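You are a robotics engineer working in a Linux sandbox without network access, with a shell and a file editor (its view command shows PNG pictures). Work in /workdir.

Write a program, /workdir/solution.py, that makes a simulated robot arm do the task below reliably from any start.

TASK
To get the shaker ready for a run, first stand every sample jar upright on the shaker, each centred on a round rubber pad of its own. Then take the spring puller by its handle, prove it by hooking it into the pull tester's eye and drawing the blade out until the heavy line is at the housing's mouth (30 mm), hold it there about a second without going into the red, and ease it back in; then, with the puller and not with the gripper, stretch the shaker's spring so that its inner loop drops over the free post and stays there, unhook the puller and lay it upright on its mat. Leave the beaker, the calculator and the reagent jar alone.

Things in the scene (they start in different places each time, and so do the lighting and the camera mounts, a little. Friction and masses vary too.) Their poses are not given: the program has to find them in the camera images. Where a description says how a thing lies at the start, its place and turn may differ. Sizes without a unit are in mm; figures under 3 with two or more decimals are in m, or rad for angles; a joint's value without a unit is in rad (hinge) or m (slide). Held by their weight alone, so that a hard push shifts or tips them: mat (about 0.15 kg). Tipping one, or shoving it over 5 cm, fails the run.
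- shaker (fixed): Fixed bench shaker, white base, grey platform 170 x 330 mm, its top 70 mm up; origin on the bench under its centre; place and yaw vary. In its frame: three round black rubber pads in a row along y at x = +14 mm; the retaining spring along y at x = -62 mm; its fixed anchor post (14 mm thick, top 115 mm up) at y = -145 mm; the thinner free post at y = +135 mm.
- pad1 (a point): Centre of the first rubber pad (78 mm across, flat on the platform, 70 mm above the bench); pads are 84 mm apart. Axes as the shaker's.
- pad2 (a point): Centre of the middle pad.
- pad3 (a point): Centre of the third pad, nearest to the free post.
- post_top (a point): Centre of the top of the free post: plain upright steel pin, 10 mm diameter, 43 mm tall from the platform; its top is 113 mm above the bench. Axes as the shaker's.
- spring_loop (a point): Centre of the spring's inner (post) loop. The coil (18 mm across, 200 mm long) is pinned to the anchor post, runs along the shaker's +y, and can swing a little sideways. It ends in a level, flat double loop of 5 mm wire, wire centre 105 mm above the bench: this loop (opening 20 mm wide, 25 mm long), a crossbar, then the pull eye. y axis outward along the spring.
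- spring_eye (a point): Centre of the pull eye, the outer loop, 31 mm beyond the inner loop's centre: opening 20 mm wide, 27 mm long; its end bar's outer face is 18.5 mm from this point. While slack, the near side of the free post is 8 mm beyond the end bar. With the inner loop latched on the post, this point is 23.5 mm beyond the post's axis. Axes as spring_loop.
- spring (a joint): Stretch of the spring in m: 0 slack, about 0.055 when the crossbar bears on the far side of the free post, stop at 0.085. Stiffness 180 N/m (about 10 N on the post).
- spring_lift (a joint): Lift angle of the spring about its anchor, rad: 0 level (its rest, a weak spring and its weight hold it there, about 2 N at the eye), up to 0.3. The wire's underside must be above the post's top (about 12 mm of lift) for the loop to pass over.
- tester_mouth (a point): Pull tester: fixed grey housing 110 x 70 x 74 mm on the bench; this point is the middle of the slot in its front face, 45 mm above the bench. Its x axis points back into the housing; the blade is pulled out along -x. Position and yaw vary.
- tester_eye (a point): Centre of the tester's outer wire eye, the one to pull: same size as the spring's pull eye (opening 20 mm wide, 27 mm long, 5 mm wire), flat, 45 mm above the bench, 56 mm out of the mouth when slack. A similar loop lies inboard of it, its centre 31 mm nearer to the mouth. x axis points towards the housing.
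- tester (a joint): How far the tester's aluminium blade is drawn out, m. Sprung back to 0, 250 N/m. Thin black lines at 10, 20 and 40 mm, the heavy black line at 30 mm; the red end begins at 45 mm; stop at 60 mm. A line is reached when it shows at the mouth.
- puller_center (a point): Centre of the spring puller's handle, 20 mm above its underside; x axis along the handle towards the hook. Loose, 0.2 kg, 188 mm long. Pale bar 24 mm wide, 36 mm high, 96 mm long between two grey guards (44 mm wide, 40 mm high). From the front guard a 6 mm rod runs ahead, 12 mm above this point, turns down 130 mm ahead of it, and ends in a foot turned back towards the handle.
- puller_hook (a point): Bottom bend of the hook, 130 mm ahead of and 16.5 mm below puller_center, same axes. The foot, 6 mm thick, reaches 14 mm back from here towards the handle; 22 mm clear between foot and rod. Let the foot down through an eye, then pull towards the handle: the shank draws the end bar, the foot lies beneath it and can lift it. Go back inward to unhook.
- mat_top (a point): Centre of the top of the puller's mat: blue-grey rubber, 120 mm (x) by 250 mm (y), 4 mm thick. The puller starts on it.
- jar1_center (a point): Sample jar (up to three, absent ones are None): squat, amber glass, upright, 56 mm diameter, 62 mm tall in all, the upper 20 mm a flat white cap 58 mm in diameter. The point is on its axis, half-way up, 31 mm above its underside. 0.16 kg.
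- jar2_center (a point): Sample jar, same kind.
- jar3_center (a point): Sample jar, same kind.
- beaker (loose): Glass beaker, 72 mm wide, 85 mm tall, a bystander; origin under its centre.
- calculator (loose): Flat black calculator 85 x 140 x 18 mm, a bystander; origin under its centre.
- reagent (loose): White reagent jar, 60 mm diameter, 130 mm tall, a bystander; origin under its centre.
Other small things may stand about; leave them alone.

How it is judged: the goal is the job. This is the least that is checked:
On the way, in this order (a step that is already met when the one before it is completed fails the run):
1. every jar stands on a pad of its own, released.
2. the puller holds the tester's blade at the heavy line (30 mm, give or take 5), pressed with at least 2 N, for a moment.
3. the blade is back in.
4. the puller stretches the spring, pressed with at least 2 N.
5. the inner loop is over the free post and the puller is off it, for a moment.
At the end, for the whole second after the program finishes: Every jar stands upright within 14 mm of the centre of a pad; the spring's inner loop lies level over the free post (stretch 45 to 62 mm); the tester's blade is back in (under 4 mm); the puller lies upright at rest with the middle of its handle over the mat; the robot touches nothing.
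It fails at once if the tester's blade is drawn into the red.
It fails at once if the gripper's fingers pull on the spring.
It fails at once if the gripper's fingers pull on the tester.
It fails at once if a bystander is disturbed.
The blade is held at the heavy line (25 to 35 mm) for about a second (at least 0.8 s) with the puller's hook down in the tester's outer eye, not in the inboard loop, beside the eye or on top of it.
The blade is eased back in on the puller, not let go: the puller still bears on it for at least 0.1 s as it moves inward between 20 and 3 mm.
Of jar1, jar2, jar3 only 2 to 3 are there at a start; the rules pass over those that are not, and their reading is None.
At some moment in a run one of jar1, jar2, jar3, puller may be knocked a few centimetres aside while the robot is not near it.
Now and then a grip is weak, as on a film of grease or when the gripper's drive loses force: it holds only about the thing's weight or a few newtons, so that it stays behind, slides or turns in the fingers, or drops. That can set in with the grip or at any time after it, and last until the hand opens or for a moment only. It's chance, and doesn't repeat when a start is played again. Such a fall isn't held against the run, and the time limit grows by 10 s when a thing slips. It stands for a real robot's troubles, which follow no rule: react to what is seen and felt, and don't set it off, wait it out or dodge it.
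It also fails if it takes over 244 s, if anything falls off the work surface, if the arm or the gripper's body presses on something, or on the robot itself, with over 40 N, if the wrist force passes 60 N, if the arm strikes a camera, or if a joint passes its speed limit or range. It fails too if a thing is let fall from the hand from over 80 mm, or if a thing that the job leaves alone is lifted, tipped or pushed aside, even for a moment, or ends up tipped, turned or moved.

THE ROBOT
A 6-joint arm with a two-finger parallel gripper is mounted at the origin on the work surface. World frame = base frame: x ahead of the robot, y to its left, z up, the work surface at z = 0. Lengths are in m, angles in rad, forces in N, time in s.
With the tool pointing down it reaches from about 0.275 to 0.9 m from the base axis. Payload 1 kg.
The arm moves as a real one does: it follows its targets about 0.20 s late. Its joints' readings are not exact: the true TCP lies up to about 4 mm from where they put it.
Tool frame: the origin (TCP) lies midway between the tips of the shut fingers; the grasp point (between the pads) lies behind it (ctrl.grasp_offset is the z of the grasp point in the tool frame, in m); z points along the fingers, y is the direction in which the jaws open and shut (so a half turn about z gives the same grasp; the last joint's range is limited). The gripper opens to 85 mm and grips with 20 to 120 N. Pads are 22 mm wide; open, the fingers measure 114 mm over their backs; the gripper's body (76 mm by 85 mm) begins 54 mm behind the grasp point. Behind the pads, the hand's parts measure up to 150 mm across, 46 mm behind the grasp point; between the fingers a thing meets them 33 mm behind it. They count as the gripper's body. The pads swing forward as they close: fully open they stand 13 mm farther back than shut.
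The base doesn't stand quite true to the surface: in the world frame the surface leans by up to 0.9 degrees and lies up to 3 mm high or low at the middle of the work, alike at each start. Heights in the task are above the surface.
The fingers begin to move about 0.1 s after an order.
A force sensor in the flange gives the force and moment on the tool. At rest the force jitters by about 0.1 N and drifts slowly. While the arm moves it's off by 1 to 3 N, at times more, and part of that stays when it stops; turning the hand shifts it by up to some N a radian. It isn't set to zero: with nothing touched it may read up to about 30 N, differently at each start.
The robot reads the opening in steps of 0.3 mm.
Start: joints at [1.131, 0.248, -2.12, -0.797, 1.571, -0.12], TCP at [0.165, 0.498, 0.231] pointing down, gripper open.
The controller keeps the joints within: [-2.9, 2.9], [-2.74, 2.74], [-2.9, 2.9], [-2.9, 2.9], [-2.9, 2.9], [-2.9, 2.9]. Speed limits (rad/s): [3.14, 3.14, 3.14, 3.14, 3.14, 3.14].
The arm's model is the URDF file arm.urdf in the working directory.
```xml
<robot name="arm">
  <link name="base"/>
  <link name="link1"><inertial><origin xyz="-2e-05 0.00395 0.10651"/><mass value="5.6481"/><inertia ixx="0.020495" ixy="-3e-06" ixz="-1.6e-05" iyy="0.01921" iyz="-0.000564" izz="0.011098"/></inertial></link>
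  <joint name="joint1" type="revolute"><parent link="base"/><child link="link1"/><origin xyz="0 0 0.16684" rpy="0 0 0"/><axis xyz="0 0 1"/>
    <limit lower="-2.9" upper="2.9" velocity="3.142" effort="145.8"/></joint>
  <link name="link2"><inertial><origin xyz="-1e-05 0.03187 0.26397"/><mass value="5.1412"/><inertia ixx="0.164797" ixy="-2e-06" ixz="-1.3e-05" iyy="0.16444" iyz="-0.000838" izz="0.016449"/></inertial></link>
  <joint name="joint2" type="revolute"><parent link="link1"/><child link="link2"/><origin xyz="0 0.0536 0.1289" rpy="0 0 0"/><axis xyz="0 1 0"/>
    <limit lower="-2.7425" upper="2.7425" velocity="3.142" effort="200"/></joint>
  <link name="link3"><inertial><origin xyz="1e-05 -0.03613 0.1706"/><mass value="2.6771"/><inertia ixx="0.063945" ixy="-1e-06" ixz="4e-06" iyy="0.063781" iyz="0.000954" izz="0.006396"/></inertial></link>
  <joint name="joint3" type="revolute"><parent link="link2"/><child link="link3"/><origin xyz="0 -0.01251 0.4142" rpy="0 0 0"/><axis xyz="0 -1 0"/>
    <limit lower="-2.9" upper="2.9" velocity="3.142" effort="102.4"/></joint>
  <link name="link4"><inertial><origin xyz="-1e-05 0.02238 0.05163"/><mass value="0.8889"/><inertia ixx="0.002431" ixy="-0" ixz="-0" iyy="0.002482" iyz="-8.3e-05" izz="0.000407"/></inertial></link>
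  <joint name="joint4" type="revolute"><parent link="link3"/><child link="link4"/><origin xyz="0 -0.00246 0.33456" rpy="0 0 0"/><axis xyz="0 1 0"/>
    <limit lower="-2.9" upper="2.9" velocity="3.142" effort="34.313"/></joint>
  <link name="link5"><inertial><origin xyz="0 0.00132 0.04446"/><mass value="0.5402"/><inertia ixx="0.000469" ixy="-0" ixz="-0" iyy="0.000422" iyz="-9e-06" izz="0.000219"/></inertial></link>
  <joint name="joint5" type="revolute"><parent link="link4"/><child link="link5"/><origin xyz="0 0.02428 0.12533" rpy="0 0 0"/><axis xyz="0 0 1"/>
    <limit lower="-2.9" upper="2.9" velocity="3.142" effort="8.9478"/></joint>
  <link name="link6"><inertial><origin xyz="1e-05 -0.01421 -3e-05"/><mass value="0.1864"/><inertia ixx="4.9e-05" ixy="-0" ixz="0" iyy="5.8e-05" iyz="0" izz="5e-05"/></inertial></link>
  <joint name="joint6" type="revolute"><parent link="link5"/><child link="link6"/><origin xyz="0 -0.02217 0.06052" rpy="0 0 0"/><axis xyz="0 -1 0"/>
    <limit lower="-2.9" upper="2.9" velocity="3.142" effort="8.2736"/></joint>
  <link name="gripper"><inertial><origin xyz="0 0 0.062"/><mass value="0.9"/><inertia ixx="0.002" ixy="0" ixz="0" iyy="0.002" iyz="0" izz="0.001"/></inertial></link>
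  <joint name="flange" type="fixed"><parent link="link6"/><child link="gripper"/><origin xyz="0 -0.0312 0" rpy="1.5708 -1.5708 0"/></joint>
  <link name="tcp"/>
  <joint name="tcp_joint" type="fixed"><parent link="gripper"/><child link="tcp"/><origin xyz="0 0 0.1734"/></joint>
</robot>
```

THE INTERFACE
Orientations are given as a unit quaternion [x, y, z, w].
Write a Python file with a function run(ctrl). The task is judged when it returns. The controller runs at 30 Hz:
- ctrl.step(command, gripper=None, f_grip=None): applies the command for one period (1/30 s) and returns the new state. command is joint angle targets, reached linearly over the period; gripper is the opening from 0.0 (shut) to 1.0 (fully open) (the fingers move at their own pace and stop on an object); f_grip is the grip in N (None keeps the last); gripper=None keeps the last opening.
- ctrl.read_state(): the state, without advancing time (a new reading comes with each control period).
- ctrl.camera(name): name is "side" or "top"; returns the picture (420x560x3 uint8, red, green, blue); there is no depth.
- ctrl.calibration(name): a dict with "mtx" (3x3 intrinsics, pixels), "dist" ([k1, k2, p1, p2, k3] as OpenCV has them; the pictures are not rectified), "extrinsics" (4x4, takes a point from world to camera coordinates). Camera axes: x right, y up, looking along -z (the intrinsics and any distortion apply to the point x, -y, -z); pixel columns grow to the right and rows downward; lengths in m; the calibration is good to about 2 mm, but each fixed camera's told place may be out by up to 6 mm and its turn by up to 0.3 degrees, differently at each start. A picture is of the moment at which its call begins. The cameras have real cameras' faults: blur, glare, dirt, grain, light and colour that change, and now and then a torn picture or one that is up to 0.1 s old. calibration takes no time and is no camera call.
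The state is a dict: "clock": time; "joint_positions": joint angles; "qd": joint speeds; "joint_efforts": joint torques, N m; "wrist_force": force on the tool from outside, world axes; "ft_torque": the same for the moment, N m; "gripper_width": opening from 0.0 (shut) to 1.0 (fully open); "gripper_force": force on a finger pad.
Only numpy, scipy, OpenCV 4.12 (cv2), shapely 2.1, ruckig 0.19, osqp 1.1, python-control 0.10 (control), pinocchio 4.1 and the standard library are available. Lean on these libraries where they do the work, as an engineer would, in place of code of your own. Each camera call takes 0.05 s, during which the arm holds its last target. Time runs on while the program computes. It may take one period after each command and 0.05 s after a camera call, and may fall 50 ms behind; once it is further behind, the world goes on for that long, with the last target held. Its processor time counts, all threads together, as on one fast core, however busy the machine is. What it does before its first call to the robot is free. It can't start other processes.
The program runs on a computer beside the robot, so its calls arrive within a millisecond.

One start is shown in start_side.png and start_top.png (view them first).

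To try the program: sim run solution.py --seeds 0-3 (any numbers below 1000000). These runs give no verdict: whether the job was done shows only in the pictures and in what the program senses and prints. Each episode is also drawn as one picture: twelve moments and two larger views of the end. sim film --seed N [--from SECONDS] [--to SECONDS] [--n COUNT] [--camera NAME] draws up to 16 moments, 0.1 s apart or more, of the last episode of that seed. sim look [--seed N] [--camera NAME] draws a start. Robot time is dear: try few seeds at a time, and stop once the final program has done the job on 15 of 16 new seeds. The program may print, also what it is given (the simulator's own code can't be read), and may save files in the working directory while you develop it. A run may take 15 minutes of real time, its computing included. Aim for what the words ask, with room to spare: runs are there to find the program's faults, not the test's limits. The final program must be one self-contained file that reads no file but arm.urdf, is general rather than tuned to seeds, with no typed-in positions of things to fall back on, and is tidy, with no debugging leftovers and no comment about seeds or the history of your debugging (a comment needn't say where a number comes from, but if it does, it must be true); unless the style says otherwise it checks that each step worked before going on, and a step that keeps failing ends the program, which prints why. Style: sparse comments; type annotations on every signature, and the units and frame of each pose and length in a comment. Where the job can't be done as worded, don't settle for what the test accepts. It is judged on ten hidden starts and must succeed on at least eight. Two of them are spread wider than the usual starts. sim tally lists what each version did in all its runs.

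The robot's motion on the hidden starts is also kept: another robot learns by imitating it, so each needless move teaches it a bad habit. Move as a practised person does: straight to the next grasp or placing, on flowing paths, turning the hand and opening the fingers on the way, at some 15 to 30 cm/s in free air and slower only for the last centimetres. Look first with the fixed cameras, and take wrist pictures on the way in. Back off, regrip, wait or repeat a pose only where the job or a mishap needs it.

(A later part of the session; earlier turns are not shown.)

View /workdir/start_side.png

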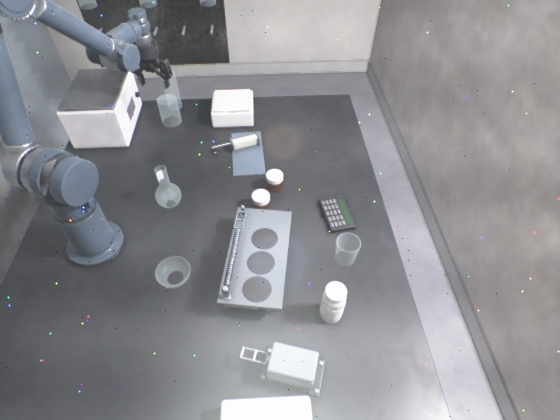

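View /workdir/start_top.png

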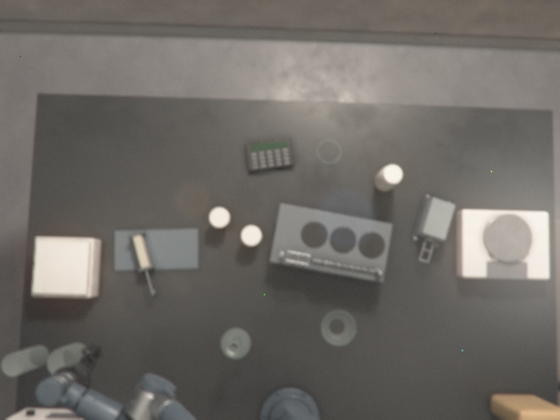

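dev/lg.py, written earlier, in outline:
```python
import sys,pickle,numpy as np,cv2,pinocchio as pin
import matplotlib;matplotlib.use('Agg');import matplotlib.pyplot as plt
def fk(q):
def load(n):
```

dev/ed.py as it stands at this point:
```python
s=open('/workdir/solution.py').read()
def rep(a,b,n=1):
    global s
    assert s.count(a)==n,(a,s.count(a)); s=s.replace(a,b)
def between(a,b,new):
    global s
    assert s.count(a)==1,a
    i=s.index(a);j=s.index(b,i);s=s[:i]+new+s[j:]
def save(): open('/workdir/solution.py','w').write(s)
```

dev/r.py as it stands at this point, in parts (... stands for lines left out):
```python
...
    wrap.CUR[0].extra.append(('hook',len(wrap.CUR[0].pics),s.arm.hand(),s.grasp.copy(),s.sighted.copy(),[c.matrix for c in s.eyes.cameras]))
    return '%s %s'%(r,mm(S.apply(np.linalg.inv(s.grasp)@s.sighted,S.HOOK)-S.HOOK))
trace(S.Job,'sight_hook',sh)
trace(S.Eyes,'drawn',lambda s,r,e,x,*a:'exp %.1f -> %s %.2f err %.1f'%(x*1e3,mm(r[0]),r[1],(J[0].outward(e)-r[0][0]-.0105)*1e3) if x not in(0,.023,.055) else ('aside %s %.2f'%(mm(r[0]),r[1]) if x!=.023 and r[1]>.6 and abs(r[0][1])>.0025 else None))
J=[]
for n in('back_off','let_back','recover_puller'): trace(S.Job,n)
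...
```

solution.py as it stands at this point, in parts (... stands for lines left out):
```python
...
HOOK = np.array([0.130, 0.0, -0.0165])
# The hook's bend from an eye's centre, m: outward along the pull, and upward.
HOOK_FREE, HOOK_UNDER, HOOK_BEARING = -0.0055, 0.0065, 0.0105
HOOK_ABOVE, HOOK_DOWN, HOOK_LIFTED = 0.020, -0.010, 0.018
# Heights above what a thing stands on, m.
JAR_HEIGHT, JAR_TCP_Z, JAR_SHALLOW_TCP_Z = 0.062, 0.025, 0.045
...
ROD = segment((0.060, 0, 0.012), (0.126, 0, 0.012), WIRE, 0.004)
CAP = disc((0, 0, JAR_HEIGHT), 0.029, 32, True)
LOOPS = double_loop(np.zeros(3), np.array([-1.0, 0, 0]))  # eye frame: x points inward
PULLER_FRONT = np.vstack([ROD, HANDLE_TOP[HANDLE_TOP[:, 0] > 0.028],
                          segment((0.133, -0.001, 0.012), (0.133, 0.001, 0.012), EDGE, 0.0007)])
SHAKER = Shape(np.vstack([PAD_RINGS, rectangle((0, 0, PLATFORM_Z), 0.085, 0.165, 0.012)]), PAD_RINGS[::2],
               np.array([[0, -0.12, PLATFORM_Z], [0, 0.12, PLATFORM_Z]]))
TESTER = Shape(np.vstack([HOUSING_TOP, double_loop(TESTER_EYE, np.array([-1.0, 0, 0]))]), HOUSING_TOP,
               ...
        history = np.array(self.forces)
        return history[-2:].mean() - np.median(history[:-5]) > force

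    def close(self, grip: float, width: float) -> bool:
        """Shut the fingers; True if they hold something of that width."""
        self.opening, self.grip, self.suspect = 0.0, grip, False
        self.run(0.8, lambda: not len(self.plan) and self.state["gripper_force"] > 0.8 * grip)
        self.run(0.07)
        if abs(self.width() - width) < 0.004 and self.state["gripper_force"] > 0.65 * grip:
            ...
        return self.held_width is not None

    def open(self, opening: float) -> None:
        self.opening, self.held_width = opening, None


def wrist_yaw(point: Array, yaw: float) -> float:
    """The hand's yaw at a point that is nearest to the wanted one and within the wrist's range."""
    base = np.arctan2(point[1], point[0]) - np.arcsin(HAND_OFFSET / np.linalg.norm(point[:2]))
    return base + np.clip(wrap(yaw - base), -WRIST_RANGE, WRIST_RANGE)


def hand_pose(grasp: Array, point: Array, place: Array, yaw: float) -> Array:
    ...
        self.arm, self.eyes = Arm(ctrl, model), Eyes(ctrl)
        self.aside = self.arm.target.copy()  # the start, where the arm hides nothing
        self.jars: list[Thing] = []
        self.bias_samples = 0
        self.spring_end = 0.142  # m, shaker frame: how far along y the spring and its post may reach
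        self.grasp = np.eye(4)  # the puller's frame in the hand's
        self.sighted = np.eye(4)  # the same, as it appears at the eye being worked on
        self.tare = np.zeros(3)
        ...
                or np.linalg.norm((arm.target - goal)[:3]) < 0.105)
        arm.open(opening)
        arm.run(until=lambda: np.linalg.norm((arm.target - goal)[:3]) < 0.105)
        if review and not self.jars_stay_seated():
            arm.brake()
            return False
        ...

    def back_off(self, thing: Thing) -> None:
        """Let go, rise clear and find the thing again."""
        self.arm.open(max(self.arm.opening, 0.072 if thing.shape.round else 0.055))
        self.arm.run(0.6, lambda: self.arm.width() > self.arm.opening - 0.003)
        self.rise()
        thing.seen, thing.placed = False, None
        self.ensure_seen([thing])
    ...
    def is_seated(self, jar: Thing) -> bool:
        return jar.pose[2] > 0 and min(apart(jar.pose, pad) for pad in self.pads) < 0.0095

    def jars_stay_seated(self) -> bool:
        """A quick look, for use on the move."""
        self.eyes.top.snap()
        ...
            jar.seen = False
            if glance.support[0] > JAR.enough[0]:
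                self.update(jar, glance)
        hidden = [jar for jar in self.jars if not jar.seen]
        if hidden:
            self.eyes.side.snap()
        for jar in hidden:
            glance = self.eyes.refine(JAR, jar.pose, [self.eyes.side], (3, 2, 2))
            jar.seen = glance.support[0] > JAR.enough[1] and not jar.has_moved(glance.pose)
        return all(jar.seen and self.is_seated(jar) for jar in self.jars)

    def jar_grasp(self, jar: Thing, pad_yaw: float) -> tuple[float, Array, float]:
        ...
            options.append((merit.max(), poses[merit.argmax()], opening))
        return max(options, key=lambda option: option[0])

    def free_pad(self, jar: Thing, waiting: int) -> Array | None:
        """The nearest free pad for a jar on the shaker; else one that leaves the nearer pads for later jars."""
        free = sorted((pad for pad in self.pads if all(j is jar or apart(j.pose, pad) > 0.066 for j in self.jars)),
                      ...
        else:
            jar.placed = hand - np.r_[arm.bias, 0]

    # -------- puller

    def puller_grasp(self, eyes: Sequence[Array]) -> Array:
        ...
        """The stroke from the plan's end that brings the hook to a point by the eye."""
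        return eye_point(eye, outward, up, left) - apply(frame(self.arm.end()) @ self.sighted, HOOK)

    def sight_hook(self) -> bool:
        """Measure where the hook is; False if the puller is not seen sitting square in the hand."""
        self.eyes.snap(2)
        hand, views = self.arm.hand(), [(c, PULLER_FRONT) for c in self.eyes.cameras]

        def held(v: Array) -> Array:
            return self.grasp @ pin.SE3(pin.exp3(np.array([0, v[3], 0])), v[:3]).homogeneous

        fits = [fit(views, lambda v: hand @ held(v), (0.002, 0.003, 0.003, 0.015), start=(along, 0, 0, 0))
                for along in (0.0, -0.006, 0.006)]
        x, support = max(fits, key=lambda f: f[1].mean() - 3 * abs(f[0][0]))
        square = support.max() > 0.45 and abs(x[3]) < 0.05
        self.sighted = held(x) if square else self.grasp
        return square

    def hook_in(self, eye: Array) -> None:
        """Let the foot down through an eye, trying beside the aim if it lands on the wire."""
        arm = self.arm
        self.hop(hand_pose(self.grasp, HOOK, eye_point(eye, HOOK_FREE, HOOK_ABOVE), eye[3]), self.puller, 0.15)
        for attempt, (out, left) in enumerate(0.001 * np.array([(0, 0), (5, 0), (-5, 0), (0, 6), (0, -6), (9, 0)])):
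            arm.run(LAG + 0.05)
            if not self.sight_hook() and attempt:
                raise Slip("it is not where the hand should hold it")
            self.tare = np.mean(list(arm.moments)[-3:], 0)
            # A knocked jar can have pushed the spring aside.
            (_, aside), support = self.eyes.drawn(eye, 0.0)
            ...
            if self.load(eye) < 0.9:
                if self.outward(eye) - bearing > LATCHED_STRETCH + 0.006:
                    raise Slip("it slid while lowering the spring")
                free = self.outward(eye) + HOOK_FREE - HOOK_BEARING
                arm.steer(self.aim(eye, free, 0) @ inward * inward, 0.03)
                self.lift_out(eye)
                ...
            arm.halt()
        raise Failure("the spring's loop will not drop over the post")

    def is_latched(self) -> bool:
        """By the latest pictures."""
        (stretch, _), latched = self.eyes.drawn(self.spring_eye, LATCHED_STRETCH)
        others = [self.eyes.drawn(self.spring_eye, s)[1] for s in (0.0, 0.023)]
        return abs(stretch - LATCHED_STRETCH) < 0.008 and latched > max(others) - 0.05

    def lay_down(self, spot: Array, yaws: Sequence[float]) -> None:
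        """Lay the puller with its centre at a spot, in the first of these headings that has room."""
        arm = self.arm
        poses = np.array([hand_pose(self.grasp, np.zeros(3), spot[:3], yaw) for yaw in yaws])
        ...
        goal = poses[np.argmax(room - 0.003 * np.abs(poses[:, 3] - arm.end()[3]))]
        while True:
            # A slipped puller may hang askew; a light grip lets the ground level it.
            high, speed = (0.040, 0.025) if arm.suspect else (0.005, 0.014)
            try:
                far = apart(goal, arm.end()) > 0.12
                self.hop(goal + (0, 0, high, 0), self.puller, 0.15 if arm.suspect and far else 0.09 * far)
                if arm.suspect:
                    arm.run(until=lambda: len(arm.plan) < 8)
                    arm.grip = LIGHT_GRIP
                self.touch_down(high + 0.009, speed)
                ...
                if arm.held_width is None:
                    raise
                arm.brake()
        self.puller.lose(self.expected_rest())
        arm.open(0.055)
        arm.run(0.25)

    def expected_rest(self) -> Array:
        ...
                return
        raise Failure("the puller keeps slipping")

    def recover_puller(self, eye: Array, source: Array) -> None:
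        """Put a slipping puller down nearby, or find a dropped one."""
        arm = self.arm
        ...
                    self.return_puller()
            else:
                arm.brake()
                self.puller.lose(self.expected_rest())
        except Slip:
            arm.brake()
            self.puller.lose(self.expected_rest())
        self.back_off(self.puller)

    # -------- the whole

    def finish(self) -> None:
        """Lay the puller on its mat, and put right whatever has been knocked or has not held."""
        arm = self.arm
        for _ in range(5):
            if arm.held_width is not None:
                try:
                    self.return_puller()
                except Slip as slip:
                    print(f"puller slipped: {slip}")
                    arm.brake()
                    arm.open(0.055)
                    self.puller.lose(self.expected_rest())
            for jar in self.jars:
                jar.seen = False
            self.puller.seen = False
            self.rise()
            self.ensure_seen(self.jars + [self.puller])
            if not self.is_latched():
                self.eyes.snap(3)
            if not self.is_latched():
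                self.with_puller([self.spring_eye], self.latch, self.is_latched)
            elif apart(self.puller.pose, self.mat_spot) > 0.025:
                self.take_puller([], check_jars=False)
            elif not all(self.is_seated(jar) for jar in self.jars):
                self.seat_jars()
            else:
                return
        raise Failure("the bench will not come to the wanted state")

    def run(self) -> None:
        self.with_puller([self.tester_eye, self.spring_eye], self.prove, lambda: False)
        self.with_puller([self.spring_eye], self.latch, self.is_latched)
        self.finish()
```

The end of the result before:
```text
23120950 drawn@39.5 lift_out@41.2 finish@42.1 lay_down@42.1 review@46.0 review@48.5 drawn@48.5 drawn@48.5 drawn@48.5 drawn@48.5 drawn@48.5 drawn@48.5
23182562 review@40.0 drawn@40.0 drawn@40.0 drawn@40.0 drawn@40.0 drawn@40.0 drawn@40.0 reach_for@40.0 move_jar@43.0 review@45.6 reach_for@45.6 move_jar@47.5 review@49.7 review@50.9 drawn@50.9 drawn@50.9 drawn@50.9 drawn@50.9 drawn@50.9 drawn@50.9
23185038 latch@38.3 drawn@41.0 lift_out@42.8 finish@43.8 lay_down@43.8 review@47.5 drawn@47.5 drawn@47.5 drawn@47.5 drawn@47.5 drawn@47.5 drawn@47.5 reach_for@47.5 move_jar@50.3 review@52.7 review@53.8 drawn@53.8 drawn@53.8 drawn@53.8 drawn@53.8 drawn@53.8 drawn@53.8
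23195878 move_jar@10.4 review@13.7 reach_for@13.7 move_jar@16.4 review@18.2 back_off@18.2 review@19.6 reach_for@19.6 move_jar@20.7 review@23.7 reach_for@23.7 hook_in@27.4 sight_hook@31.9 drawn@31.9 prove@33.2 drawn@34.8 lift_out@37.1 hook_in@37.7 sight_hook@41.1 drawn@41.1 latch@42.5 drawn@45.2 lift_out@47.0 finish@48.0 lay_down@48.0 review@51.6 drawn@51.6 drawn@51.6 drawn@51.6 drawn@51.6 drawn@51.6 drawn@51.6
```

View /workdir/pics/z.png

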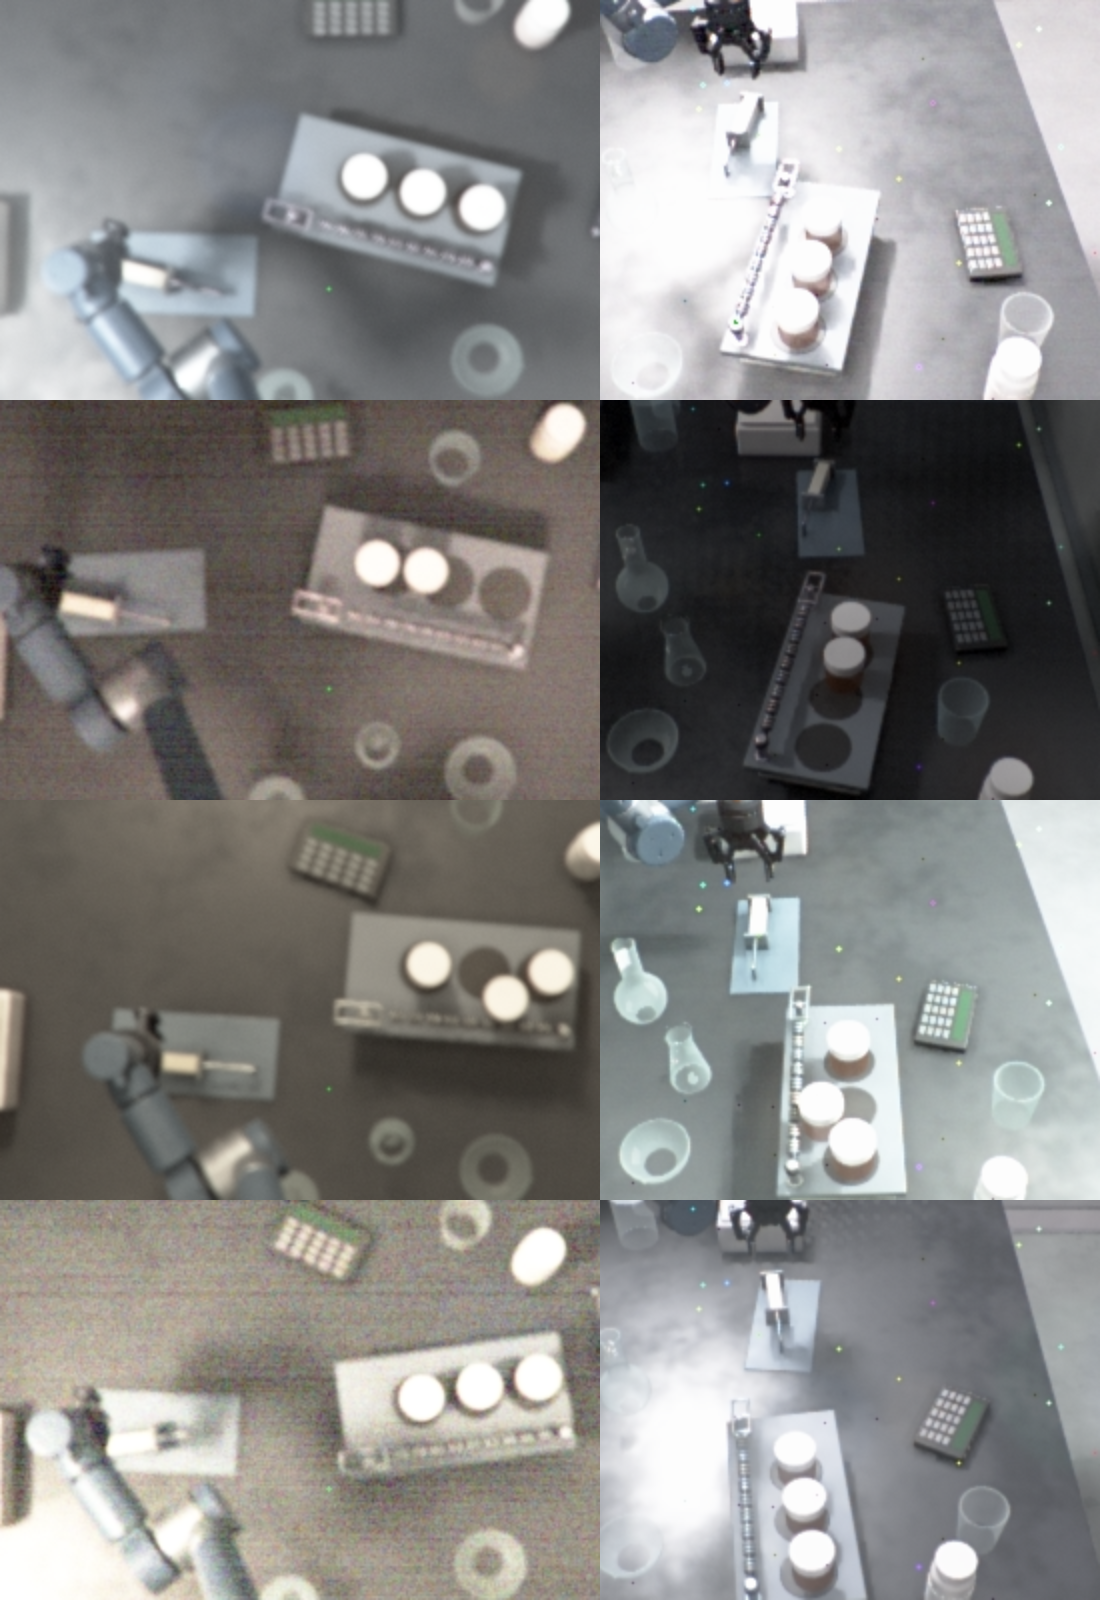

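```bash
cd /workdir; cat > dev/h2.py <<'E'
import sys;sys.path[:0]=['/workdir/dev','/workdir'];sys.dont_write_bytecode=True
from lg import *
from solution import *
import solution as S
np.set_printoptions(precision=1,suppress=True,linewidth=200)
class Rp:
    def __init__(s,d): s.d=d;s.k=0;s.i=0
    def calibration(s,n): return s.d['cal'][n]
    def read_state(s): return s.d['steps'][s.i][3]
    def camera(s,n):
        assert s.d['pics'][s.k][0]==n; s.k+=1; return s.d['pics'][s.k-1][2]
def cases(runs):
  for r in runs:
    d=load(r);c=Rp(d);J=Job(c)
    for _,pk,hand,grasp,sighted,mats in d['extra']:
        k=[j for j,m in enumerate(d['marks']) if m[0]=='sight_hook' and m[2]==pk-4][0];i=d['marks'][k][1]
        nxt=[m for m in d['marks'][k+1:] if m[0] in('prove','latch','sight_hook','recover_puller')][0]
        if nxt[0] not in('prove','latch'): continue
        eye=J.tester_eye if nxt[0]=='prove' else J.spring_eye
        D=np.diag([1.,-1,-1,1]);b=hand[:3,3]-d['T'][i-1][:3,3]
        H=(d['T']@D@grasp@[*HOOK,1])[:,:3]+b;inw=heading(eye[3]);out=(eye[:3]-H)@inw;ld=(d['M'][i-3:i].mean(0)-d['M'])@heading(eye[3]+np.pi/2)
        j=nxt[1];z=np.nan
        if nxt[0]=='prove':
            m=np.arange(j,j+45);m=m[(ld[m]>.15)&(ld[m]<.7)];al=np.mean(out[m]-ld[m]/(250*.185))-.0105
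        else:
            m=j+np.argmax(ld[j:]<-.12);z=eye[2]-.0055-(H[m,2]+H[m-1,2])/2
            m=j+np.argmax(ld[j:]>1.5);m=m+np.argmax(ld[m:]<.8);al=out[m]-.0655
        c.k=pk-4;J.eyes.snap(2)
        yield r,nxt[0],J,hand,grasp,sighted,al,z
if __name__=='__main__':
  tiles=[]
  for r,n,J,hand,grasp,sighted,al,z in cases(sys.argv[1:]):
    s=(apply(np.linalg.inv(grasp)@sighted,HOOK)-HOOK)*1e3
    print(r,n,'true along %.1f z %.1f'%(al*1e3,z*1e3),'seen',s)
    if n=='prove' or 1:
      row=[]
      for k in J.eyes.cameras:
        T=hand@sighted@frame((al-s[0]/1e3,0,0,0));p=k.project(apply(T,PULLER_FRONT[:,:3]));ce=p.mean(0);sc=4;A=np.array([[sc,0,115-sc*ce[0]],[0,sc,115-sc*ce[1]]])
        im=cv2.cvtColor(cv2.warpAffine(k.grey.clip(0,255).astype(np.uint8),A,(230,230),flags=cv2.INTER_CUBIC),cv2.COLOR_GRAY2BGR)
        for q in p: im[tuple(np.rint(A@[*q,1]).astype(int).clip(0,229)[::-1])]=(0,0,255)
        row.append(im)
      tiles.append(np.hstack(row))
  tiles=tiles[:16]
  cv2.imwrite('pics/z.png',np.vstack([np.hstack(tiles[k:k+4]) for k in range(0,len(tiles)//4*4,4)]))
E
python3 dev/h2.py 23126801 23138139 23120193 23120950 23182562 23185038 23195878 22991215 22987697 22988930 22968919
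```

View /workdir/pics/z.png

```text
23126801 prove true along -0.4 z nan seen [0.3 2.9 4.6]
23126801 latch true along -3.5 z -1.0 seen [-2.1 -1.4  4.1]
23138139 prove true along 5.0 z nan seen [ 4.6 -2.4  0.5]
23138139 latch true along 1.9 z -1.1 seen [ 0.5 -0.3  0.5]
23120193 prove true along 1.3 z nan seen [ 2.  -1.6  0.7]
23120193 latch true along -1.5 z -4.0 seen [-0.9  0.3 -0.8]
23120950 prove true along 0.6 z nan seen [2.5 2.  4.5]
23120950 latch true along -2.2 z -0.1 seen [-0.3 -0.7  8.4]
23182562 prove true along 0.2 z nan seen [1.4 0.4 0.5]
23182562 latch true along -3.6 z -3.8 seen [-2.5 -0.7 -2.5]
23185038 prove true along -5.2 z nan seen [-4.  -2.   2.1]
23185038 latch true along -2.7 z -0.3 seen [-1.2 -0.6 -1. ]
23195878 prove true along -3.3 z nan seen [3.  1.3 1.8]
23195878 latch true along -4.5 z -2.4 seen [-2.2  1.3  1.1]
22991215 prove true along -2.1 z nan seen [-0.9 -1.5  3.1]
22991215 latch true along 0.3 z -1.6 seen [ 0.7 -0.7  3.6]
22987697 prove true along 5.6 z nan seen [ 4.8 -1.9  1.8]
22987697 latch true along 2.1 z 0.4 seen [ 0.5 -0.5  2. ]
22988930 prove true along -5.6 z nan seen [-4.1 -1.8  3. ]
22988930 latch true along -1.2 z -1.2 seen [-0.7 -1.  -1.7]
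22968919 prove true along -0.3 z nan seen [-0.  -1.2  4.9]
22968919 latch true along -1.4 z 0.8 seen [-1.1  2.2  2.5]
```

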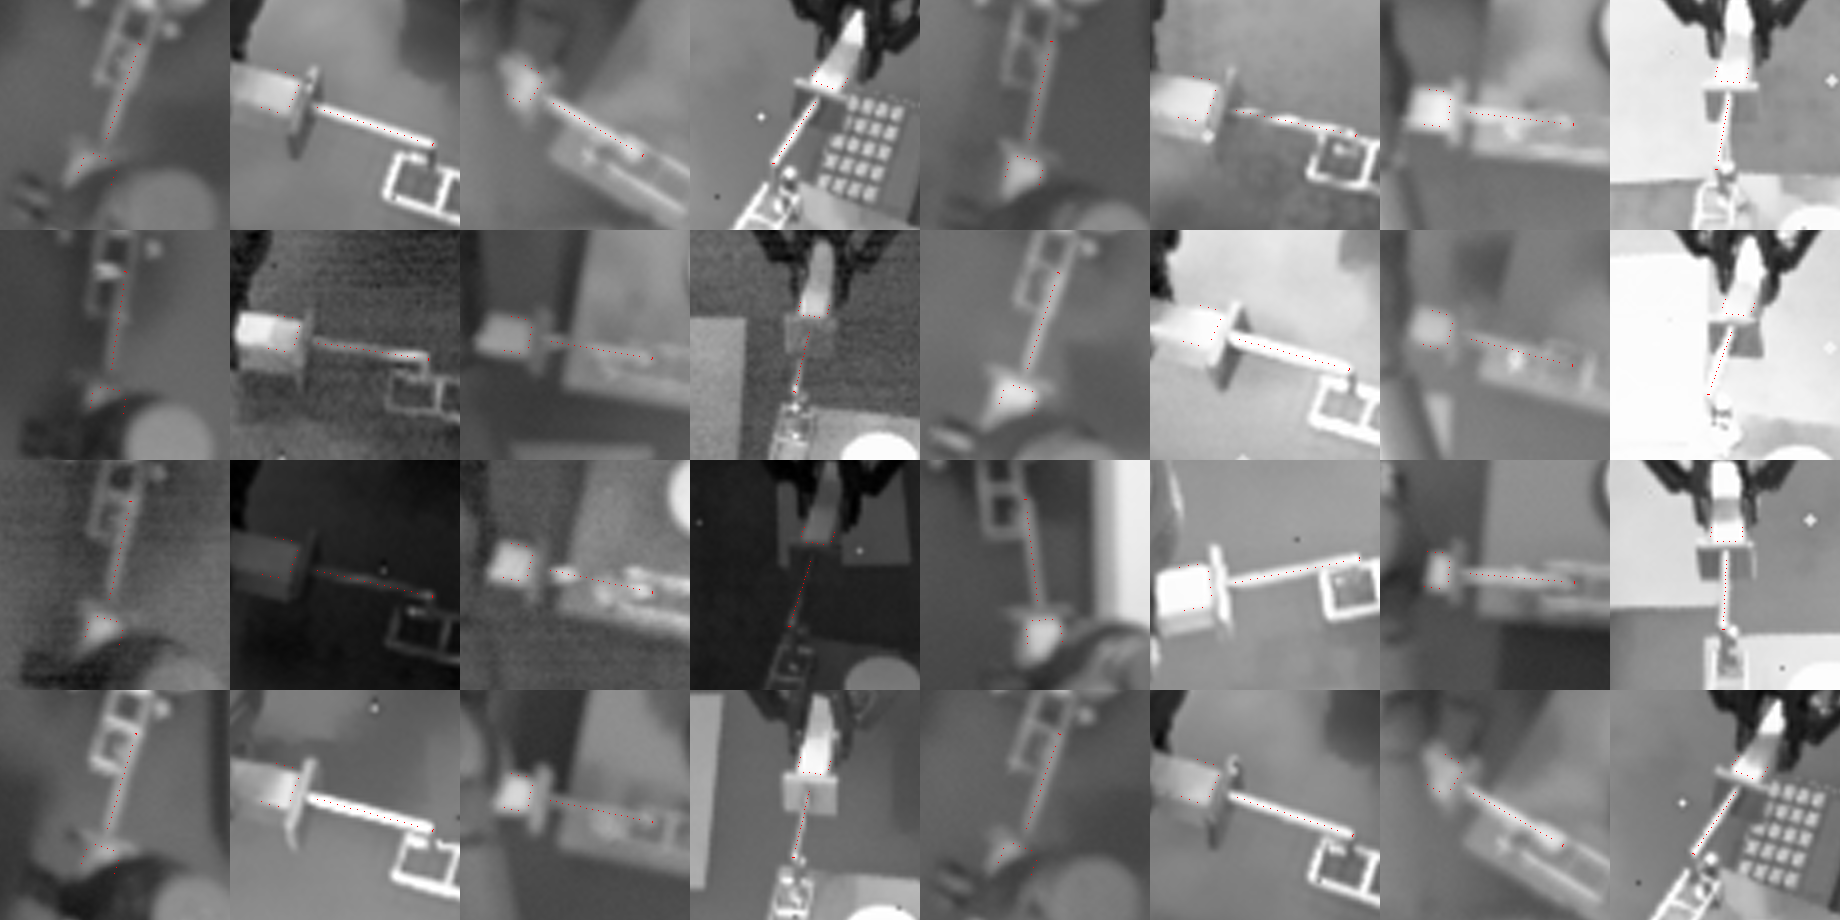

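```bash
cd /workdir; cat > dev/h3.py <<'E'
from h2 import *
import copy
CS=[(r,n,[copy.copy(c) for c in J.eyes.cameras],hand,grasp,al,z) for r,n,J,hand,grasp,s,al,z in cases(sys.argv[1:])]
END=lambda n,k=EDGE:segment((0.133,-0.001,0.012),(0.133,0.001,0.012),k,.002/n)
SIDES=HANDLE_TOP[(HANDLE_TOP[:,0]>.028)&(HANDLE_TOP[:,0]<.047)];FR=HANDLE_TOP[HANDLE_TOP[:,0]>.047]
GU=segment((.054,-.018,.02),(.054,.018,.02),EDGE,.006)
W=np.vstack([segment((.051,-.021,.02),(.051,-.014,.02),WIRE,.003),segment((.051,.014,.02),(.051,.021,.02),WIRE,.003)])
V={'cur':([ROD,SIDES,FR,END(3)],)*2,'end6':([ROD,SIDES,FR,END(6)],)*2,'sideNoFR':([ROD,SIDES,FR,END(3)],[ROD,END(6)]),'rodend':([ROD,END(4)],)*2,'wings':([ROD,FR,W,END(3)],[ROD,W,END(5)]),'wings2':([ROD,FR,W,END(3)],[ROD,FR,W,END(5)]),'wings3':([ROD,W,END(3)],[ROD,W,END(4)])}
for nm,(a,b) in V.items():
  for sig in((.002,.003,.003,.015),(.003,.003,.0012,.006)):
    E={'prove':[],'latch':[]}
    for r,n,cams,hand,grasp,al,z in CS:
        held=lambda v:pin.SE3(pin.exp3(np.array([0,v[3],0])),v[:3]).homogeneous
        fits=[fit(list(zip(cams,(np.vstack(a),np.vstack(b)))),lambda v:hand@grasp@held(v),sig,start=(s,0,0,0)) for s in(0,-.006,.006)]
        x,s=max(fits,key=lambda f:f[1].mean()-3*abs(f[0][0]));h=apply(held(x),HOOK)-HOOK
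        E[n].append(((h[0]-al)*1e3,(h[2]-(0 if n=='prove' else z+.001))*1e3))
    p,l=np.array(E['prove']),np.array(E['latch'])
    f=lambda v:'%5.1f sd%.1f max%.1f'%(v.mean(),v.std(),abs(v).max())
    print('%9s'%nm,sig[0],'tester',f(p[:,0]),'| z',f(p[:,1]),'| spring',f(l[:,0]),'| z',f(l[:,1]))
E
python3 dev/h3.py 23126801 23138139 23120193 23120950 23182562 23185038 23195878 22991215 22987697 22988930 22968919
```

```text
      cur 0.002 tester   1.3 sd1.8 max6.3 | z   2.5 sd1.6 max4.9 | spring   0.6 sd1.2 max2.3 | z   1.8 sd2.6 max7.5
      cur 0.003 tester   1.2 sd1.8 max6.6 | z   1.6 sd1.0 max3.3 | spring   0.1 sd1.1 max1.9 | z   0.8 sd1.3 max2.9
     end6 0.002 tester   1.2 sd1.8 max6.4 | z   2.5 sd1.6 max4.8 | spring   0.4 sd1.1 max2.3 | z   2.0 sd2.2 max7.4
     end6 0.003 tester   1.0 sd1.9 max6.6 | z   1.6 sd1.0 max3.3 | spring  -0.5 sd1.3 max3.1 | z   0.7 sd1.3 max2.8
 sideNoFR 0.002 tester   0.3 sd1.2 max2.5 | z   2.7 sd1.5 max4.9 | spring   0.7 sd1.0 max2.4 | z   2.3 sd2.2 max7.3
 sideNoFR 0.003 tester   0.2 sd0.9 max1.9 | z   1.8 sd1.0 max3.5 | spring   0.2 sd1.0 max1.9 | z   1.0 sd1.4 max3.1
   rodend 0.002 tester   0.3 sd1.6 max3.3 | z   2.8 sd1.4 max5.0 | spring   0.1 sd1.3 max2.9 | z   1.8 sd1.9 max4.7
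   rodend 0.003 tester   0.6 sd2.0 max5.7 | z   1.9 sd1.0 max3.6 | spring  -0.7 sd1.5 max3.2 | z   0.9 sd1.5 max3.1
    wings 0.002 tester   0.7 sd1.4 max2.8 | z   2.7 sd1.5 max4.9 | spring   1.3 sd0.9 max3.3 | z   1.9 sd1.9 max5.0
    wings 0.003 tester   1.1 sd0.7 max1.9 | z   1.8 sd1.0 max3.5 | spring   0.9 sd1.0 max3.0 | z   1.0 sd1.4 max3.0
   wings2 0.002 tester   1.1 sd1.0 max2.0 | z   2.6 sd1.5 max4.9 | spring   1.4 sd0.8 max3.3 | z   1.9 sd1.7 max4.7
   wings2 0.003 tester   1.2 sd0.6 max1.9 | z   1.8 sd1.0 max3.5 | spring   0.9 sd1.0 max3.1 | z   0.9 sd1.4 max3.0
   wings3 0.002 tester   0.7 sd1.7 max3.4 | z   2.7 sd1.4 max5.0 | spring   1.4 sd1.3 max4.1 | z   1.8 sd1.9 max5.1
   wings3 0.003 tester   1.1 sd0.8 max2.1 | z   1.8 sd1.0 max3.6 | spring   0.6 sd2.0 max4.6 | z   0.8 sd1.5 max3.2
```

```bash
cd /workdir; python3 - <<'E'
import sys;sys.path.insert(0,'dev');sys.dont_write_bytecode=True
from ed import *
between("PULLER_FRONT = ","SHAKER = Shape",'''ROD_END = segment((0.133, -0.001, 0.012), (0.133, 0.001, 0.012), EDGE, 0.0003)
HELD_FROM_TOP = np.vstack([ROD, ROD_END[::2], HANDLE_TOP[HANDLE_TOP[:, 0] > 0.028]])
HELD_FROM_SIDE = np.vstack([ROD, ROD_END])
''')
rep("0.020, -0.010, 0.018","0.020, -0.010, 0.019")
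between("    def sight_hook(","    def hook_in(",'''    def sight_hook(self) -> bool:
        """Measure where the hook is; False if the cameras do not show it."""
        self.eyes.snap(2)
        hand = self.arm.hand()
        views = [(self.eyes.top, HELD_FROM_TOP), (self.eyes.side, HELD_FROM_SIDE)]

        def held(v: Array) -> Array:
            """Shifted (m, puller frame) and pitched."""
            return self.grasp @ pin.SE3(pin.exp3(np.array([0, v[3], 0])), v[:3]).homogeneous

        def best(sigma: Sequence[float], starts: Sequence[Sequence[float]]) -> tuple[Array, Array]:
            fits = [fit(views, lambda v: hand @ held(v), sigma, start=start) for start in starts]
            return max(fits, key=lambda f: f[1].mean() - 3 * abs(f[0][0]))

        x, support = best((0.003, 0.003, 0.0012, 0.006), [(along, 0, 0, 0) for along in (0, -0.006, 0.006)])
        if support.mean() < 0.6:
            loose, askew = best((0.005, 0.003, 0.008, 0.1), [(0, 0, -0.008, 0), (0, 0, 0, 0.1), (0, 0, 0, 0.2)])
            if askew.mean() > max(0.6, support.mean() + 0.2) and apply(held(loose), HOOK)[2] < apply(self.grasp, HOOK)[2] - 0.009:
                self.sighted = held(loose)
                raise Slip("it has turned in the fingers")
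        self.sighted = held(x) if support.max() > 0.45 else self.grasp
        return support.max() > 0.45

''')
between("    def is_latched(","    def lay_down(",'''    def is_latched(self) -> bool:
        """As felt, unless the latest pictures plainly show otherwise."""
        latched, slack = (self.eyes.drawn(self.spring_eye, stretch)[1] for stretch in (LATCHED_STRETCH, 0.0))
        if abs(latched - slack) > 0.2 and max(latched, slack) > 0.65:
            self.latched = latched > slack
        return self.latched

''')
rep("        self.bias_samples = 0\n","        self.bias_samples = 0\n        self.latched = False\n")
rep("                free = self.outward(eye) + HOOK_FREE","                self.latched = True\n                free = self.outward(eye) + HOOK_FREE")
rep('''            if not self.is_latched():
                self.eyes.snap(3)
''','')
between("    def finish(","    def run(self) -> None:\n        self.with",'''    def finish(self) -> None:
        """Lay the puller on its mat, and put right whatever has been knocked or has not held."""
        arm = self.arm
        for _ in range(5):
            if arm.held_width is not None:
                try:
                    self.return_puller()
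                except Slip as slip:
                    print(f"puller slipped: {slip}")
                    self.lose_puller()
            self.rise()
            for jar in self.jars:
                jar.seen = False
            self.ensure_seen(self.jars + [self.puller] * arm.suspect)
            if not self.is_latched():
                self.with_puller([self.spring_eye], self.latch, self.is_latched)
            elif apart(self.puller.pose, self.mat_spot) > 0.025:
                self.take_puller([], check_jars=False)
            elif not all(self.is_seated(jar) for jar in self.jars):
                self.seat_jars()
            else:
                return
        raise Failure("the bench will not come to the wanted state")

''')
between("    def recover_puller(","    # -------- the whole",'''    def lose_puller(self) -> None:
        self.arm.brake()
        self.arm.open(0.055)
        self.puller.lose(self.expected_rest())

    def recover_puller(self, eye: Array, source: Array) -> None:
        """Put a slipping puller down nearby, or find a dropped one."""
        arm = self.arm
        try:
            if arm.held_width is None:
                raise Slip("it left the fingers")
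            if apart(self.hook(), eye) < 0.1 and self.hook()[2] < eye[2] + 0.026:
                self.let_back(eye)
            elif np.linalg.norm((self.expected_rest() - source)[:3]) < 0.01 and arm.pose()[2] < 0.04:
                arm.halt()
                self.lay_down(source, [source[3]])
                self.puller.pose, self.puller.seen = source, True
                return
            else:
                arm.brake()
            lane = np.r_[eye_point(self.tester_eye, HOOK[0] + 0.04, 0)[:2], PULLER_CENTRE_Z, self.tester_eye[3]]
            if apart(arm.end(), lane) < apart(arm.end(), self.mat_spot):
                self.lay_down(lane, [lane[3]])
            else:
                self.return_puller()
        except Slip:
            self.lose_puller()
        self.back_off(self.puller)

''')
rep('''            high, speed = (0.040, 0.025) if arm.suspect else (0.005, 0.014)
            try:
                far = apart(goal, arm.end()) > 0.12
''','''            high, speed = (0.040, 0.025) if arm.suspect else (0.005, 0.014)
            if apart(goal, arm.end()) < 0.012:
                high = min(high, arm.end()[2] - goal[2])
            try:
                far = apart(goal, arm.end()) > 0.12
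''')
rep('''        self.puller.lose(self.expected_rest())
        arm.open(0.055)
        arm.run(0.25)
''','''        self.puller.lose(self.expected_rest())
        arm.release(0.055)
''')
rep('''        self.opening, self.held_width = opening, None
''','''        self.opening, self.held_width = opening, None

    def release(self, opening: float) -> None:
        """Open, and wait until the fingers are off what they held."""
        free = min(opening - 0.002, self.width() + 0.008)
        self.open(opening)
        self.run(0.6, lambda: self.width() > free)
''')
rep('''        self.arm.open(max(self.arm.opening, 0.072 if thing.shape.round else 0.055))
        self.arm.run(0.6, lambda: self.arm.width() > self.arm.opening - 0.003)
''','''        self.arm.release(max(self.arm.opening, 0.072 if thing.shape.round else 0.055))
''')
rep('''    def close(self, grip: float, width: float) -> bool:
        """Shut the fingers; True if they hold something of that width."""
        self.opening, self.grip, self.suspect = 0.0, grip, False
''','''    def close(self, grip: float, width: float, meanwhile: Callable[[], Any] = tuple) -> bool:
        """Shut the fingers; True if they hold something of that width."""
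        self.opening, self.grip, self.suspect = 0.0, grip, False
        self.tick()
        meanwhile()
''')
between("    def jars_stay_seated(","        hidden = [jar",'''    def stay_seated(self, jars: Sequence[Thing]) -> bool:
        """A quick look, for use on the move."""
        if jars:
            self.eyes.top.snap()
        for jar in jars:
            glance = self.eyes.refine(JAR, jar.pose, [self.eyes.top], (3, 2, 2))
            jar.seen = False
            if glance.support[0] > JAR.enough[0]:
                self.update(jar, glance)
''')
rep("hidden = [jar for jar in self.jars if not jar.seen]","hidden = [jar for jar in jars if not jar.seen]")
rep("return all(jar.seen and self.is_seated(jar) for jar in self.jars)","return all(jar.seen and self.is_seated(jar) for jar in jars)")
rep("self.jars_stay_seated()","self.stay_seated(self.jars)")
between("    def free_pad(","    # -------- puller",'''    def free_pad(self, jar: Thing) -> Array | None:
        """The nearest free pad for a jar on the shaker; else one that leaves the nearer pads for later jars."""
        free = sorted((pad for pad in self.pads if all(j is jar or apart(j.pose, pad) > 0.066 for j in self.jars)),
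                      key=lambda pad: apart(pad, jar.pose))
        if not free:
            return None
        to_come = sum(j.pose[2] == 0 for j in self.jars) if jar.pose[2] == 0 else 1
        return free[min(to_come, len(free)) - 1]

    def seat_jars(self) -> None:
        for _ in range(14):
            waiting = [j for j in self.jars if not self.is_seated(j)]
            if not waiting:
                return
            hand = self.arm.end()
            # The jaws open across the row of pads, where there is room for the fingers.
            pad_yaw = min((wrap(self.shaker[3] + side * np.pi / 2) for side in (-1, 1)),
                          key=lambda yaw: abs(yaw - hand[3]) + 10 * max(0.0, abs(yaw) - 2.2))
            options = [(j, *self.jar_grasp(j, pad_yaw)) for j in waiting if self.free_pad(j) is not None]
            if not options:
                raise Failure("no pad is free")
            jar, _, grasp, opening = max(options, key=lambda o: o[0].pose[2] + o[1] - 0.02 * apart(o[2], hand))
            if self.reach_for(jar, grasp, opening):
                self.move_jar(jar, pad_yaw)
        raise Failure("the jars will not stay on their pads")

    def check_pads(self, jar: Thing) -> None:
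        """Make sure of the seated jars before bringing another one to them."""
        if not self.stay_seated([j for j in self.jars if j is not jar and self.is_seated(j)]):
            self.eyes.side.snap()
            self.review(hidden=jar)

    def move_jar(self, jar: Thing, yaw: float) -> None:
        arm, height = self.arm, self.arm.end()[2] - jar.pose[2]
        holding = arm.close(JAR_GRIP, 0.057, lambda: self.check_pads(jar))
        pad, source = self.free_pad(jar), arm.end()
        if not holding or pad is None:
            self.back_off(jar)
            return
        goal = np.r_[pad + height * UP, yaw]
        self.hop(goal + (0, 0, 0.004, 0), jar)
        depth, speed = 0.014, 0.012
        while True:
            try:
                self.touch_down(depth, speed)
                break
            except Slip as slip:
                print(f"jar slipped: {slip}")
                near_source = apart(arm.target, source) < 0.02 < apart(source, goal)
                if arm.held_width is None:
                    arm.brake()
                    jar.lose(jar.pose if near_source else np.r_[arm.pose()[:2], self.ground(arm.pose()), 0])
                    self.back_off(jar)
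                    return
                # The jar may hang lower by now, so feel for the ground from higher up.
                if near_source:
                    arm.halt()
                    goal = source
                    arm.move((goal - arm.end())[:3] * (1, 1, 0), 0.1)
                    arm.move(UP * min(0.0, goal[2] + 0.03 - arm.end()[2]), 0.15, overlap=0.2)
                else:
                    low = (arm.target[2] + arm.plan[:, 2].cumsum() < goal[2] + 0.03) & ~arm.plan[:, :2].any(1)
                    arm.plan = arm.plan[~low]
                depth, speed = arm.end()[2] - goal[2] + 0.010, 0.022
        hand = arm.pose()
        arm.open(0.075)
        arm.tick()
        self.eyes.snap()
        if goal is source:
            jar.side_pose = None
        else:
            jar.lose(np.r_[hand[:2], self.ground(hand), 0])
            jar.placed = None if arm.suspect else hand - np.r_[arm.bias, 0]
        self.review(hidden=jar)
        arm.release(0.075)

''')
save()
E
sed -i 's/+ \[self.puller\] \* arm.suspect)/+ ([self.puller] if arm.suspect else []))/' solution.py
sed -i 's/if x!=.023 and r/if x==0 and r/' dev/r.py
cat > dev/go.sh <<'E'
cd /workdir; sim run ${2:-dev/r.py} --seeds $1 > dev/last.txt; cat dev/last.txt >> dev/all.txt
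grep -v "drawn, pic\|printed:" dev/last.txt | sed 's/peaks (.*limit): //; s/ of it while the program computed//; s#log /workdir/data/##; s/^ *//' | awk '/^seed/{printf "\n"} {printf "%s | ", $0}'; echo; grep "drawn, pic" dev/last.txt | head -1
E
sh dev/go.sh 9-20
```

```text

seed 9: ran (48.35 s, 0.35 s) | {'wrist_N': 18.65, 'joint_speed': 0.48} | 0.0 survey 3 jars, shaker [ 0.5  -0.09  0.    0.12] tester [ 0.56 -0.37  0.    0.18] | 23.1 take_puller bias [3.5 4.8 0. ] yaw 187 | 27.7 sight_hook True [-3.9 -1.4  0. ] | 30.7 drawn exp 29.9 -> [29.6 -0. ] 0.85 err 1.3 | 36.7 sight_hook True [-0.8 -0.9 -0.4] | 40.8 drawn exp 61.2 -> [62.4 -0.5] 0.45 err -1.2 | 46.9 finish jars off [2.0, 3.1, 5.5] puller off 1.1 | done | r23411837.pkl | 
seed 10: ran (54.03 s, 0.39 s) | {'wrist_N': 21.16, 'joint_speed': 0.61} | 0.0 survey 3 jars, shaker [ 0.53  0.04  0.   -0.29] tester [ 0.5  -0.27  0.   -0.12] | jar slipped: the grip weakened | jar slipped: the grip weakened | 28.3 take_puller bias [-2.7  8.3  0. ] yaw 196 | 32.7 sight_hook True [ 7.6 -2.2  2.8] | 35.9 drawn exp 30.2 -> [30.4 -0.1] 0.76 err 4.4 | 42.2 sight_hook True [-0.5  3.6  0.6] | 46.3 drawn exp 60.9 -> [62.3 -0.4] 0.59 err -1.4 | 52.5 finish jars off [4.2, 2.8, 0.9] puller off 4.7 | done | r23435720.pkl | 
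seed 11: ran (59.14 s, 0.38 s) | {'wrist_N': 16.85, 'joint_speed': 0.47} | 0.0 survey 3 jars, shaker [ 0.49 -0.08  0.   -0.41] tester [ 0.46 -0.38  0.   -0.41] | 21.9 reach_for stopped short [  443.1   393.6    24.  -2952.6] | 31.9 take_puller bias [-0.3  2.7  0. ] yaw 191 | 36.2 sight_hook True [ 1.1 -3.   0.1] | 39.6 drawn exp 30.1 -> [37.9  0. ] 0.85 err 2.4 | 40.5 drawn exp 24.9 -> [32.8  0. ] 0.86 err 2.4 | 41.2 drawn exp 22.2 -> [30.1  0. ] 0.87 err 2.4 | 47.2 sight_hook True [-0.5 -0.2  0.5] | 51.3 drawn exp 60.8 -> [58.5  0.6] 0.79 err 2.3 | 57.7 finish jars off [0.6, 2.5, 1.4] puller off 0.9 | done | r23429254.pkl | 
seed 12: ran (25.55 s, 0.37 s) | {'wrist_N': 14.49, 'joint_speed': 0.66} | 0.0 survey 3 jars, shaker [ 0.49  0.01  0.   -0.02] tester [ 0.56 -0.35  0.   -0.06] | 20.7 reach_for stopped short [  394.2   341.5    24.  -3170.6] | stopped: a jar or the puller is no longer to be seen standing upright | r23398538.pkl | 
seed 13: ran (56.88 s, 0.4 s) | {'wrist_N': 14.73, 'joint_speed': 0.44} | 0.0 survey 3 jars, shaker [ 0.5  -0.07  0.    0.04] tester [ 0.55 -0.39  0.   -0.05] | 23.0 take_puller bias [1.5 4.6 0. ] yaw 179 | 27.3 sight_hook True [-3.5 -1.6 -0.7] | 30.3 drawn exp 29.9 -> [29.  -0.2] 0.84 err 1.7 | 36.3 sight_hook True [-0.3 -0.9 -0.2] | 40.4 drawn exp 60.9 -> [62.1  0.2] 0.74 err -1.2 | 55.3 finish jars off [1.9, 0.5, 6.8] puller off 1.8 | done | r23464162.pkl | 
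seed 14: ran (50.39 s, 0.39 s) | {'wrist_N': 11.88, 'joint_speed': 0.41} | 0.0 survey 3 jars, shaker [ 0.68 -0.05  0.   -0.27] tester [ 0.61 -0.36  0.   -0.3 ] | jar slipped: the grip weakened | 25.3 take_puller bias [0.7 2.4 0. ] yaw 176 | 29.1 sight_hook True [-3.7  0.3  2.3] | 32.2 drawn exp 29.8 -> [29.3 -0.2] 0.87 err 0.1 | 38.3 sight_hook True [-6.1 -1.2  0.4] | 42.4 drawn exp 60.1 -> [60.  1.] 0.79 err 0.1 | 48.9 finish jars off [0.2, 1.3, 3.0] puller off 0.5 | done | r23470500.pkl | 
seed 15: ran (41.69 s, 0.38 s) | {'wrist_N': 12.16, 'joint_speed': 0.4} | 0.0 survey 2 jars, shaker [ 0.66 -0.01  0.   -0.46] tester [ 0.59 -0.36  0.   -0.4 ] | 15.5 take_puller bias [-2.6  5.2  0. ] yaw 198 | 19.7 sight_hook True [2.3 0.3 2.4] | 22.8 drawn exp 29.6 -> [30.1 -0.3] 0.95 err 1.0 | 29.1 sight_hook True [-3.4  1.8  0.6] | 33.2 drawn exp 60.3 -> [59.6  2.2] 0.83 err 0.8 | 40.2 finish jars off [1.4, 0.5] puller off 4.6 | done | r23476432.pkl | 
seed 16: ran (48.01 s, 0.41 s) | {'wrist_N': 12.03, 'joint_speed': 0.45} | 0.0 survey 3 jars, shaker [ 0.54 -0.02  0.    0.01] tester [ 0.61 -0.35  0.    0.15] | 21.9 take_puller bias [ 3.1 -2.3  0. ] yaw 21 | 26.2 sight_hook True [-3.4 -1.8  1.4] | 29.3 drawn exp 29.8 -> [29.5 -0.2] 0.83 err -0.5 | 36.1 sight_hook True [-2.  -0.9  0. ] | 36.1 drawn aside [-0.7 -4.3] 0.62 | 40.2 drawn exp 60.8 -> [59.9 -0.1] 0.57 err 1.0 | 46.5 finish jars off [3.9, 4.9, 2.1] puller off 0.9 | done | r23490545.pkl | 
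seed 17: ran (55.68 s, 0.31 s) | {'wrist_N': 18.55, 'joint_speed': 0.47} | 0.0 survey 3 jars, shaker [ 0.49 -0.09  0.    0.01] tester [ 0.53 -0.38  0.    0.07] | 22.9 take_puller bias [-0.9  3.6  0. ] yaw 162 | puller slipped: the grip weakened | 23.2 recover_puller | 24.6 take_puller bias [-1.1  3.1  0. ] yaw 162 | 28.8 sight_hook True [-4.7  0.7 -0.5] | 31.7 drawn exp 29.8 -> [29.9 -0.1] 0.84 err 0.7 | 37.8 sight_hook True [-1.1 -3.1 -1.2] | 41.9 drawn exp 61.0 -> [62.9 -2.7] 0.35 err -2.0 | 54.3 finish jars off [0.4, 2.2, 6.2] puller off 2.1 | done | r23525861.pkl | 
seed 18: ran (33.54 s, 0.31 s) | {'wrist_N': 13.25, 'joint_speed': 0.26} | 0.0 survey 3 jars, shaker [ 0.48 -0.07  0.   -0.15] tester [ 0.54 -0.4   0.   -0.02] | jar slipped: the grip weakened | 21.6 take_puller bias [2.5 5.4 0. ] yaw 163 | 25.7 sight_hook True [-5.6 -0.7 -0.4] | 28.6 drawn exp 30.5 -> [30.5 -0.2] 0.88 err -0.9 | puller slipped: it slid while easing the blade back | 30.5 recover_puller | 30.5 let_back | the foot caught on the way out | the foot caught on the way out | the foot caught on the way out | the foot caught on the way out | stopped: cannot unhook the puller | r23510744.pkl | 
seed 19: ran (47.56 s, 0.29 s) | {'wrist_N': 21.75, 'joint_speed': 0.44} | 0.0 survey 2 jars, shaker [ 0.54  0.11  0.   -0.12] tester [ 0.58 -0.23  0.   -0.  ] | 14.4 take_puller bias [ 3.1 -1.   0. ] yaw 187 | puller slipped: the grip weakened | 14.6 recover_puller | 16.0 take_puller bias [ 3.4 -3.4  0. ] yaw 187 | 19.7 sight_hook True [-0.5  6.2 -4.5] | 22.5 drawn exp 30.0 -> [29.8  0. ] 0.85 err 0.0 | 28.8 sight_hook True [ 0.5 -1.1  0.7] | the hook landed on the wire | 30.6 sight_hook True [-7.4 -1.1 -0.7] | the hook landed on the wire | 32.4 sight_hook True [ 1.2 -1.3  0.3] | 36.6 drawn exp 58.1 -> [57.6  0.9] 0.81 err 0.5 | the loop did not drop over the post | 40.0 drawn exp 58.0 -> [68.4 -0.7] 0.87 err -10.4 | 46.2 finish jars off [1.6, 3.7] puller off 1.3 | done | r23528901.pkl | 
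seed 20: ran (48.28 s, 0.33 s) | {'wrist_N': 19.06, 'joint_speed': 0.46} | 0.0 survey 3 jars, shaker [ 0.49 -0.09  0.   -0.1 ] tester [ 0.51 -0.42  0.    0.04] | jar slipped: the grip weakened | 22.5 take_puller bias [ 2.9 -1.6  0. ] yaw 190 | 27.1 sight_hook True [-3.4 -2.   1.6] | 30.2 drawn exp 29.9 -> [29.2 -0.2] 0.94 err 1.4 | 36.4 sight_hook True [-2.6 -1.6 -0.4] | 40.5 drawn exp 61.1 -> [58.  -0.1] 0.87 err 3.1 | 46.9 finish jars off [4.2, 2.4, 7.6] puller off 0.7 | done | r23541499.pkl | 12 run | 
seed 9 drawn, picture: /workdir/pics/film_56_9.png
```

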